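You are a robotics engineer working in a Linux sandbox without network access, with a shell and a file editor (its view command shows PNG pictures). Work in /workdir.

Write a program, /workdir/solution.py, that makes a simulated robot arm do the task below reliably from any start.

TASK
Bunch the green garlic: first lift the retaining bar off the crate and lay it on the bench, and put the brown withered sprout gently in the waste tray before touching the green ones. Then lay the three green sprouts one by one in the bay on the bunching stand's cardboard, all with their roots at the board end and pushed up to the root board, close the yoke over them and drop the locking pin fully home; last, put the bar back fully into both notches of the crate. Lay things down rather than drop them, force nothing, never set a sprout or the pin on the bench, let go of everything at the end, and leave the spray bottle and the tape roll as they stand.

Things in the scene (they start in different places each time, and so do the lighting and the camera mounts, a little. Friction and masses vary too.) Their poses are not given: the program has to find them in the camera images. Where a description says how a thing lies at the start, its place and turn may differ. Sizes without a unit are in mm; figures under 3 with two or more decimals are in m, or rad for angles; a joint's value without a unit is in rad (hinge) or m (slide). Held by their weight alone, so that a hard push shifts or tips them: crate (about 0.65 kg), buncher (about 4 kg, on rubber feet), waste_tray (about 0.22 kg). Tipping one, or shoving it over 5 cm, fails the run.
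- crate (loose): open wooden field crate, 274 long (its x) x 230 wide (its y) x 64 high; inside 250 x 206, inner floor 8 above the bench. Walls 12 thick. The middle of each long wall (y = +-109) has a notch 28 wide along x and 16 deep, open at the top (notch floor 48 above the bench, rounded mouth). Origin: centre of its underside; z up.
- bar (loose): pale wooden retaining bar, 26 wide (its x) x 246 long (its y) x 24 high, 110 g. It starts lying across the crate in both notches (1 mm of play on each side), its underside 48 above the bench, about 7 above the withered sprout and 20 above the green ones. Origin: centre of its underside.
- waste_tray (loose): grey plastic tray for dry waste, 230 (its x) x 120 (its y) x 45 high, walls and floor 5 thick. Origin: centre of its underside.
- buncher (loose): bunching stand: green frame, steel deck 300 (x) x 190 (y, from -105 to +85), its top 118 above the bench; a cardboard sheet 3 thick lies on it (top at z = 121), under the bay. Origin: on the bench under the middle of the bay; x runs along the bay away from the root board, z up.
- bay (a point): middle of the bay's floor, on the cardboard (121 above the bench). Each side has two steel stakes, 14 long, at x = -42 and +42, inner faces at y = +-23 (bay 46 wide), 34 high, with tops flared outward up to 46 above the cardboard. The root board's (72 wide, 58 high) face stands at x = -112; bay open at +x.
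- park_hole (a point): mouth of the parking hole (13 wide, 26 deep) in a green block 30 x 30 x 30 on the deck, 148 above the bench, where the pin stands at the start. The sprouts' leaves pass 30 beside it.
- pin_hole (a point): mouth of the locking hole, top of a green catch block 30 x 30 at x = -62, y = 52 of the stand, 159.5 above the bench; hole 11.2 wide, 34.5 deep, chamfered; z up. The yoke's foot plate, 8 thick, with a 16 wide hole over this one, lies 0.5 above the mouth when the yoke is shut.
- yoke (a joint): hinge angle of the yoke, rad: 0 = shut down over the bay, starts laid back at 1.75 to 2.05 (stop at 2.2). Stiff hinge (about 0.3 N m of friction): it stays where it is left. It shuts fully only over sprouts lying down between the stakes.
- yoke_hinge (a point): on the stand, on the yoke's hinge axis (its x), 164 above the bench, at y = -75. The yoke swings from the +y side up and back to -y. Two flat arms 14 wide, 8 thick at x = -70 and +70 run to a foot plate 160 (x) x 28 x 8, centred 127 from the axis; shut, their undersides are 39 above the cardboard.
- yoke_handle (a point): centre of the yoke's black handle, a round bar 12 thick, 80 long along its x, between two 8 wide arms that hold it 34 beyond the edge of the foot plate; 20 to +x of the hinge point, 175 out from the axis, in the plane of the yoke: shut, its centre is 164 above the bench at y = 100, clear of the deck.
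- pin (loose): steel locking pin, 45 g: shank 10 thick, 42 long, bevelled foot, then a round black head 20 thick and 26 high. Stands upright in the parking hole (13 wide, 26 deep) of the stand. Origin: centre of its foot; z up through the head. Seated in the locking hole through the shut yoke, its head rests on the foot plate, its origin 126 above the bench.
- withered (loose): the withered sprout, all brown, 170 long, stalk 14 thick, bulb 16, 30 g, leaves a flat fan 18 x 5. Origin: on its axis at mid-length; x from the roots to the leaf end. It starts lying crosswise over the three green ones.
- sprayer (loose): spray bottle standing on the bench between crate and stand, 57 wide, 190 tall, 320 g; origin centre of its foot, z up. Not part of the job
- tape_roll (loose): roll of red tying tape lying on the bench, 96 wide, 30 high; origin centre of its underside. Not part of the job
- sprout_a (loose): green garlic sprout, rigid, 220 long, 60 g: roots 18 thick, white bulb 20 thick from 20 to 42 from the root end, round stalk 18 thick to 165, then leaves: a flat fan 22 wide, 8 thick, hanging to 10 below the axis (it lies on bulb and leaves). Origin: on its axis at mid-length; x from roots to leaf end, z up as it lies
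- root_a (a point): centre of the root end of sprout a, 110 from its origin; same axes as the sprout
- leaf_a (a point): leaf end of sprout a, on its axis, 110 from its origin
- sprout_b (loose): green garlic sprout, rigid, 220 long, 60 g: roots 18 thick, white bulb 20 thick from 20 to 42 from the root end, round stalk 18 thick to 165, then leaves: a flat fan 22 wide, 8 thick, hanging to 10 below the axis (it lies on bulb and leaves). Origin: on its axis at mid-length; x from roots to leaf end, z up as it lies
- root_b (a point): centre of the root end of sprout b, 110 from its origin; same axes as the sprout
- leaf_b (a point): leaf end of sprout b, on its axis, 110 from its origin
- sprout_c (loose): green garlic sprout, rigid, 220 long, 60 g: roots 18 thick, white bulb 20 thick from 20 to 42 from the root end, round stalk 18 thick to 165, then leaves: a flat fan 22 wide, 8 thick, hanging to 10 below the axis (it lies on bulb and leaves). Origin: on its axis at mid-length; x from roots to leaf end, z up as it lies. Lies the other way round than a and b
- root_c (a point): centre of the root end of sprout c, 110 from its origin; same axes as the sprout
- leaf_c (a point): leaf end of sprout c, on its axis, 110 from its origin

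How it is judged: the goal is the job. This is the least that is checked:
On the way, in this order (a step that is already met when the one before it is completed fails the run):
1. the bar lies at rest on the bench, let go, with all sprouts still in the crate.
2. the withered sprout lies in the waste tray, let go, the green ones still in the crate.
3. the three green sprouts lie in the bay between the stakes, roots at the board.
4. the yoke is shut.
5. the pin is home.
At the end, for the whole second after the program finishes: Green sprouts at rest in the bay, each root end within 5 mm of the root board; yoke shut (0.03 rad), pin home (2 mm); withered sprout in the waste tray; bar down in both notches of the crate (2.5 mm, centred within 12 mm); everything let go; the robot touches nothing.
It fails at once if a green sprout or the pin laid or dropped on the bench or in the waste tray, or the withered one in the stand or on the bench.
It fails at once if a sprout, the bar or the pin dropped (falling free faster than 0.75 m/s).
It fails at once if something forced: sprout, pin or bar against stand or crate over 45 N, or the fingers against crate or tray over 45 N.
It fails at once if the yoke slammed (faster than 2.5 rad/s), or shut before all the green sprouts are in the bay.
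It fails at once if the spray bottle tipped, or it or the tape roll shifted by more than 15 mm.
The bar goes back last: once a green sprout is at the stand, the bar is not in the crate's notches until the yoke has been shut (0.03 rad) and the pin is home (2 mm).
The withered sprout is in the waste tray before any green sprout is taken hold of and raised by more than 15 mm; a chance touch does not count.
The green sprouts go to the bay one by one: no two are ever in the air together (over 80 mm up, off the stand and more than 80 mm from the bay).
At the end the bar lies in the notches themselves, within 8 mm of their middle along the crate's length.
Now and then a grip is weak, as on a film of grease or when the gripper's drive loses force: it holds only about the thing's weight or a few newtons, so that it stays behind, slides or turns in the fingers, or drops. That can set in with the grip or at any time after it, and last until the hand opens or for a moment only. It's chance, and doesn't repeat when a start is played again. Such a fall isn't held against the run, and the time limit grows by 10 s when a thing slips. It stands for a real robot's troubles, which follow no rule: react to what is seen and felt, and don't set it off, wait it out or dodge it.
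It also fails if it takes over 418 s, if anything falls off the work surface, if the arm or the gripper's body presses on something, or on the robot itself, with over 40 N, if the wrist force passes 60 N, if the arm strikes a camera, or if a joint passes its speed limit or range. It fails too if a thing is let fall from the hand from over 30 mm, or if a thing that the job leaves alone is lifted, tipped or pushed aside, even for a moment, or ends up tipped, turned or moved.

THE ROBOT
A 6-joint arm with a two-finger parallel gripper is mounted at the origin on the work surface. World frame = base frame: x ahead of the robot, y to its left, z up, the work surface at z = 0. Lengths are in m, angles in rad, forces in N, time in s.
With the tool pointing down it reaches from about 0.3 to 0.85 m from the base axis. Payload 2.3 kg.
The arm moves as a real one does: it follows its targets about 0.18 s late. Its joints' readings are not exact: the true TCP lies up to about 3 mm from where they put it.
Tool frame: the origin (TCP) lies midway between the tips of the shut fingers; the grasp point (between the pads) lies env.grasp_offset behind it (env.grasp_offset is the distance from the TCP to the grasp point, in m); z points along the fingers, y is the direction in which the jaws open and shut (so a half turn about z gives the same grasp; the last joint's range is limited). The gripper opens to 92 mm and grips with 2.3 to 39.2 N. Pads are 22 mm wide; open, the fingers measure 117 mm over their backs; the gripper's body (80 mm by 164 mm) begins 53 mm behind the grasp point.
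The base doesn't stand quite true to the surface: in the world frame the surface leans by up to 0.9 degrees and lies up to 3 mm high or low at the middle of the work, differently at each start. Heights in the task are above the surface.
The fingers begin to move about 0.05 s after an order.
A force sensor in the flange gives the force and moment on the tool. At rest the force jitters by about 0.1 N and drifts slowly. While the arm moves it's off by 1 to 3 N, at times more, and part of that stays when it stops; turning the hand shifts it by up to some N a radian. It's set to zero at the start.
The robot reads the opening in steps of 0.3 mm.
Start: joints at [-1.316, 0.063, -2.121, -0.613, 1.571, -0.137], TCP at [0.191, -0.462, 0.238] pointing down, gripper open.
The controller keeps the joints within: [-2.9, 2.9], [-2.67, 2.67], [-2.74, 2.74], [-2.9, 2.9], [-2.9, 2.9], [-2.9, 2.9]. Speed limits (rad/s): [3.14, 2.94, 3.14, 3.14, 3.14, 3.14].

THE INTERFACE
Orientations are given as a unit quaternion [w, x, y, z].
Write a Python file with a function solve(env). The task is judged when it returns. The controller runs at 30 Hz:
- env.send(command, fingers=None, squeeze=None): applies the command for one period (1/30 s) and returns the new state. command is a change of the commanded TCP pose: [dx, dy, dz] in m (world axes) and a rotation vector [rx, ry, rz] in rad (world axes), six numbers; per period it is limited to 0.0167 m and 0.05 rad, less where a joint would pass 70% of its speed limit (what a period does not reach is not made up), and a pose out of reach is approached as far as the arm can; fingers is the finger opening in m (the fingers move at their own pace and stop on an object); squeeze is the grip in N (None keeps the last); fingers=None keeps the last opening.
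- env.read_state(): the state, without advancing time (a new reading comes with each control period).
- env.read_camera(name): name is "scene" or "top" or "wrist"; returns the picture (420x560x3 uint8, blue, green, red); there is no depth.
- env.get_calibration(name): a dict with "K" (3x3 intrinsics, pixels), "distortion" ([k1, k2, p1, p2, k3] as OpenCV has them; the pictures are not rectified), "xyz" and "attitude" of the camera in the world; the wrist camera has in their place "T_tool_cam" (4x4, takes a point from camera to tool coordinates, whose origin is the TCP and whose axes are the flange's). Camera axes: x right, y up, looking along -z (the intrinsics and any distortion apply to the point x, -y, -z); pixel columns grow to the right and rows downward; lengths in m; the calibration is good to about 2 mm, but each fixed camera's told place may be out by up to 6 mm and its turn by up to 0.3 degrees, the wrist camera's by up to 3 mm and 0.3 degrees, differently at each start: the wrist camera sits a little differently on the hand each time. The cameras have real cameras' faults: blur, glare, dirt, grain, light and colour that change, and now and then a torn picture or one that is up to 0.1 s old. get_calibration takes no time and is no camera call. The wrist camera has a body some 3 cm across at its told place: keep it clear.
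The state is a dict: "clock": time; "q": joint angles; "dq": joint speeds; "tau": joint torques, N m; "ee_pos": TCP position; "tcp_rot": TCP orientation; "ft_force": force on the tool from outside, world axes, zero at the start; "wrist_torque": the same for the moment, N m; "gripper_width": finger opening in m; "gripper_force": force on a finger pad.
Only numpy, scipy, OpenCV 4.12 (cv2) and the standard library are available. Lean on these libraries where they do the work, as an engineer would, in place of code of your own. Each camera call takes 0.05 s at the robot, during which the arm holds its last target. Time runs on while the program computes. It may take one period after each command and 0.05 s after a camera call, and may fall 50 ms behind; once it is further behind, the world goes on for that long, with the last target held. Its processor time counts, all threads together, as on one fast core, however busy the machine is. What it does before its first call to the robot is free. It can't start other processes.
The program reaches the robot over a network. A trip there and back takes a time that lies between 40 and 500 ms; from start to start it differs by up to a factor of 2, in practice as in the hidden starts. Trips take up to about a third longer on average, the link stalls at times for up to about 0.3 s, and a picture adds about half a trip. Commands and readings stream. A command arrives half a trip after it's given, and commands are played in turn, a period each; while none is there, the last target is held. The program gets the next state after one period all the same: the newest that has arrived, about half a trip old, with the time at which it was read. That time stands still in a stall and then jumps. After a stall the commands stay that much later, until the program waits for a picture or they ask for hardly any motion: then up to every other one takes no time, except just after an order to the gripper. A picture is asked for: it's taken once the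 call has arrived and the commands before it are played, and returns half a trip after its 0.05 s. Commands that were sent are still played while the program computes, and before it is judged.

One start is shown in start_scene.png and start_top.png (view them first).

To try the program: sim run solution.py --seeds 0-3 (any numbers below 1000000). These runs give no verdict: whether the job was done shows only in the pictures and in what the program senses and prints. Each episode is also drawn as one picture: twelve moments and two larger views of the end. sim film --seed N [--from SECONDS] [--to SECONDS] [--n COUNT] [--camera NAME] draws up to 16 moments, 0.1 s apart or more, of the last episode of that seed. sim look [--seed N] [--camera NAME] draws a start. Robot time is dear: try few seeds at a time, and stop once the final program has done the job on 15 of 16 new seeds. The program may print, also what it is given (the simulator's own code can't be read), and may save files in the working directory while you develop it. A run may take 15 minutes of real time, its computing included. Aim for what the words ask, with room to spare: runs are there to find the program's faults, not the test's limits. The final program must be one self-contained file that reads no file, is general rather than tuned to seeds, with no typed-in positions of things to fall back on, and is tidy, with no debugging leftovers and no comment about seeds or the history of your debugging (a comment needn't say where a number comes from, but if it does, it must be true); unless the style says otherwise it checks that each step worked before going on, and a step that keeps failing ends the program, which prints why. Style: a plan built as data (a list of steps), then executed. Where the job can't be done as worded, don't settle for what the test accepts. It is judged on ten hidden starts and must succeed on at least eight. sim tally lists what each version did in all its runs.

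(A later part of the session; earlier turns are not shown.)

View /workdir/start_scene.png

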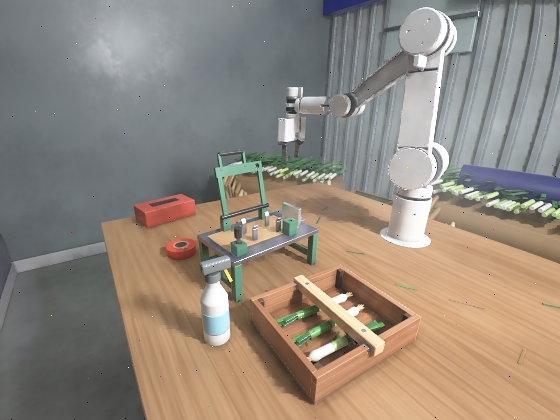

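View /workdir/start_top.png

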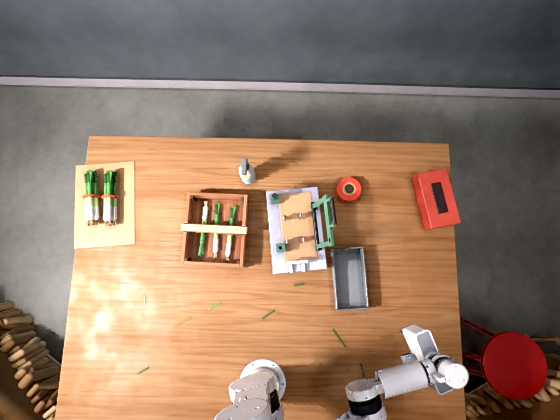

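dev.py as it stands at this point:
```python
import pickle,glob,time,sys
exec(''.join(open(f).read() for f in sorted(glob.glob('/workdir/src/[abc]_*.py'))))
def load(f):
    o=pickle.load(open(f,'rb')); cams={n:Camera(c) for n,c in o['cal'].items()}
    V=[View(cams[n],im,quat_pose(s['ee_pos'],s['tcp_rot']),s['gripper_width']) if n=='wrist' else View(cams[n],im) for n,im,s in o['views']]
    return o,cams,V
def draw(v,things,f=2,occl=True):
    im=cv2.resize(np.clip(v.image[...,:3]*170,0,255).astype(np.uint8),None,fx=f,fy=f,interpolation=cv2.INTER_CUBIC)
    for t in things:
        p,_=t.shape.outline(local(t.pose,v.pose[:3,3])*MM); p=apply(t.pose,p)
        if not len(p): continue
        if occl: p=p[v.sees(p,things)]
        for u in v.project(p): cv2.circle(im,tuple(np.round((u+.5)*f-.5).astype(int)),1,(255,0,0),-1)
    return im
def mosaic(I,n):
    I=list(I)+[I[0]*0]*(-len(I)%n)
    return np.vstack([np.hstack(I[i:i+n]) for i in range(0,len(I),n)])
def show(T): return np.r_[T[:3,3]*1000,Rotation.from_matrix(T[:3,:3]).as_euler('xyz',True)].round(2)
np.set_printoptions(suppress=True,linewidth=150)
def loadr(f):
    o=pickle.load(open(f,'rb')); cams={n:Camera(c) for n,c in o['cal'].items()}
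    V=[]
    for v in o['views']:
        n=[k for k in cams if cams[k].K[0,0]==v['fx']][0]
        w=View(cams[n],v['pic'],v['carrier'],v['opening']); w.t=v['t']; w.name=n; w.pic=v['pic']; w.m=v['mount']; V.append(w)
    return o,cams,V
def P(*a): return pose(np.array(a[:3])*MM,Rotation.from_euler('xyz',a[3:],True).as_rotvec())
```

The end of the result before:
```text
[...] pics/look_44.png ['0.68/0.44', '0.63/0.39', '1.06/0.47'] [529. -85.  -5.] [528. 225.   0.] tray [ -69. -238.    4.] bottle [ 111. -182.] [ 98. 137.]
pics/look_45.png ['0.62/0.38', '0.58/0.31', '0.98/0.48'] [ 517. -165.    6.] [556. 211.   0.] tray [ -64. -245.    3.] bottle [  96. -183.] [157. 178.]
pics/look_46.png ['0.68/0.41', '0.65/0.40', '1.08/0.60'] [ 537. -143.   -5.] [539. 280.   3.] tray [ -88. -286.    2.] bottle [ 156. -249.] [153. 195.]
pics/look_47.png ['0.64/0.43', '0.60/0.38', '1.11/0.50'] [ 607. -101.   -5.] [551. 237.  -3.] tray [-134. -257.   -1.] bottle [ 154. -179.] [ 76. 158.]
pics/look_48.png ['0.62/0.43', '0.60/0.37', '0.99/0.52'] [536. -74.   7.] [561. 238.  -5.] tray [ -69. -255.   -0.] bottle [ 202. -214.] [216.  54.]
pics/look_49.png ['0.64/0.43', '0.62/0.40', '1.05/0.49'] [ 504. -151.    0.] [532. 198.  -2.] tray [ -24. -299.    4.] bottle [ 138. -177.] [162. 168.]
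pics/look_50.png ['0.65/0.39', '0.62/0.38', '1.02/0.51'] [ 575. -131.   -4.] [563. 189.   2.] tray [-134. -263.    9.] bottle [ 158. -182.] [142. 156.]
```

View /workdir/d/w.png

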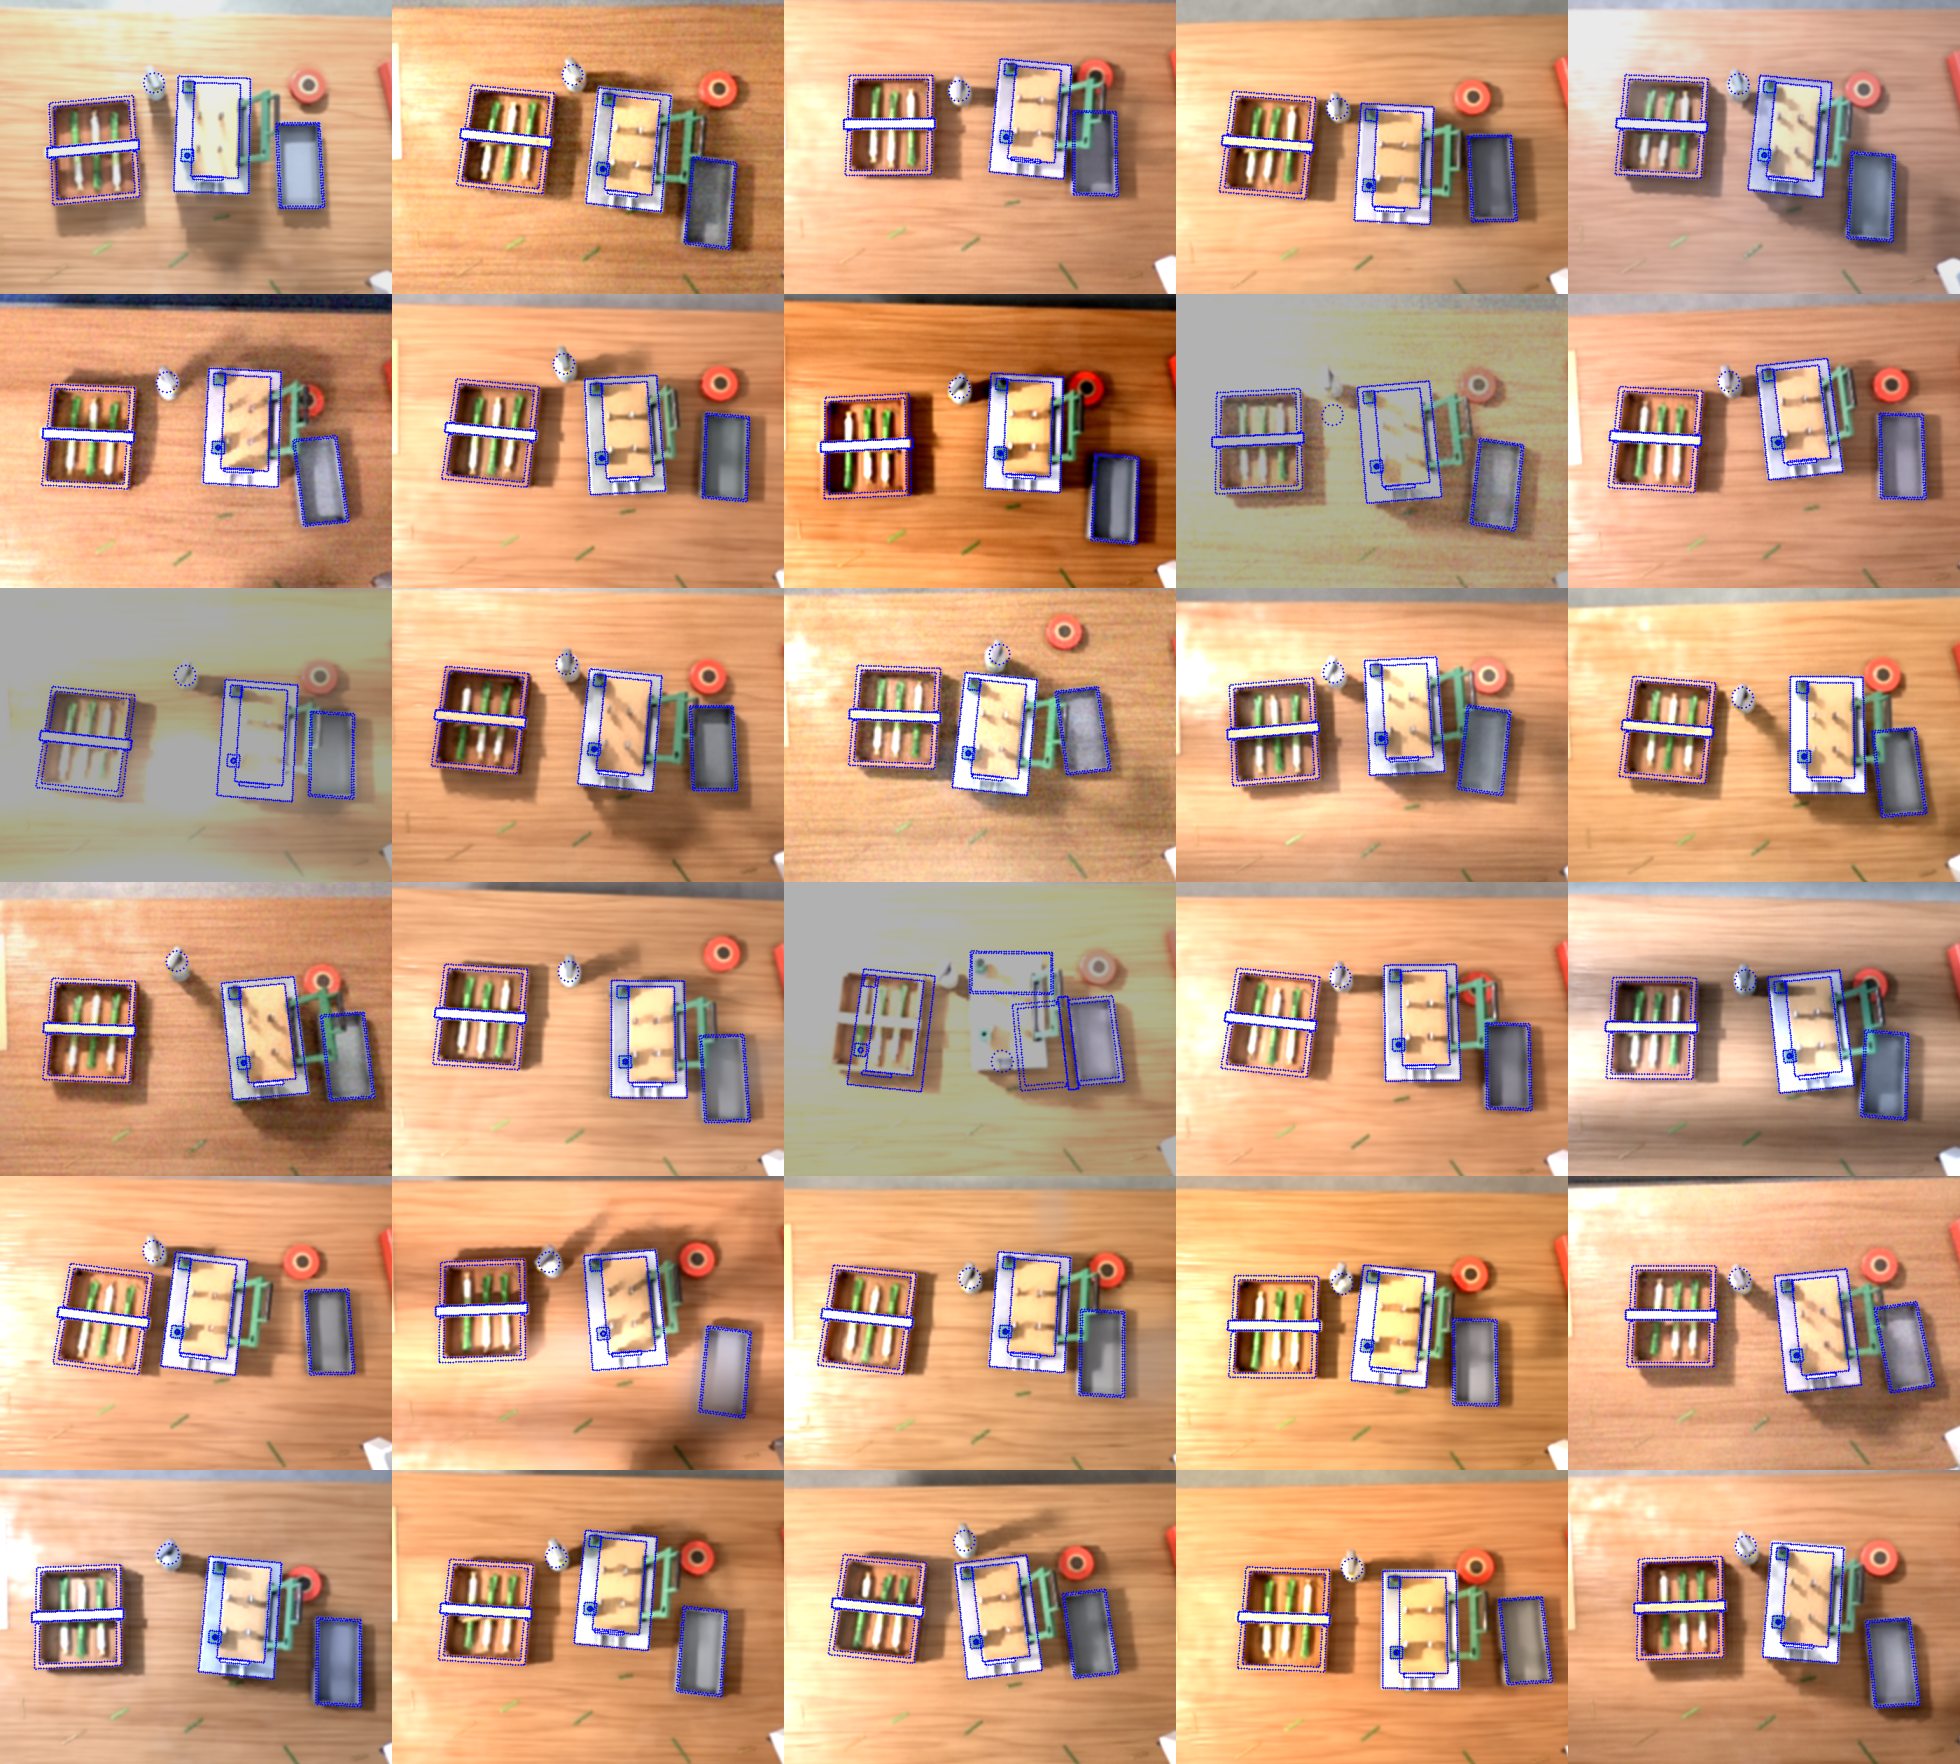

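```bash
cd /workdir; mkdir -p d/tops; mv pics/look_* d/tops/; for s in $(seq 1 36); do sim look --seed $s --camera wrist >/dev/null; done; python3 - <<'E'
from dev import *
import re
I=[cv2.resize(cv2.imread(f),None,fx=.5,fy=.5,interpolation=cv2.INTER_AREA) for f in sorted(glob.glob('pics/look_*'),key=lambda s:int(re.findall(r'\d+',s)[0]))]
cv2.imwrite('d/w.png',mosaic(I,6))
E
```

View /workdir/d/w.png

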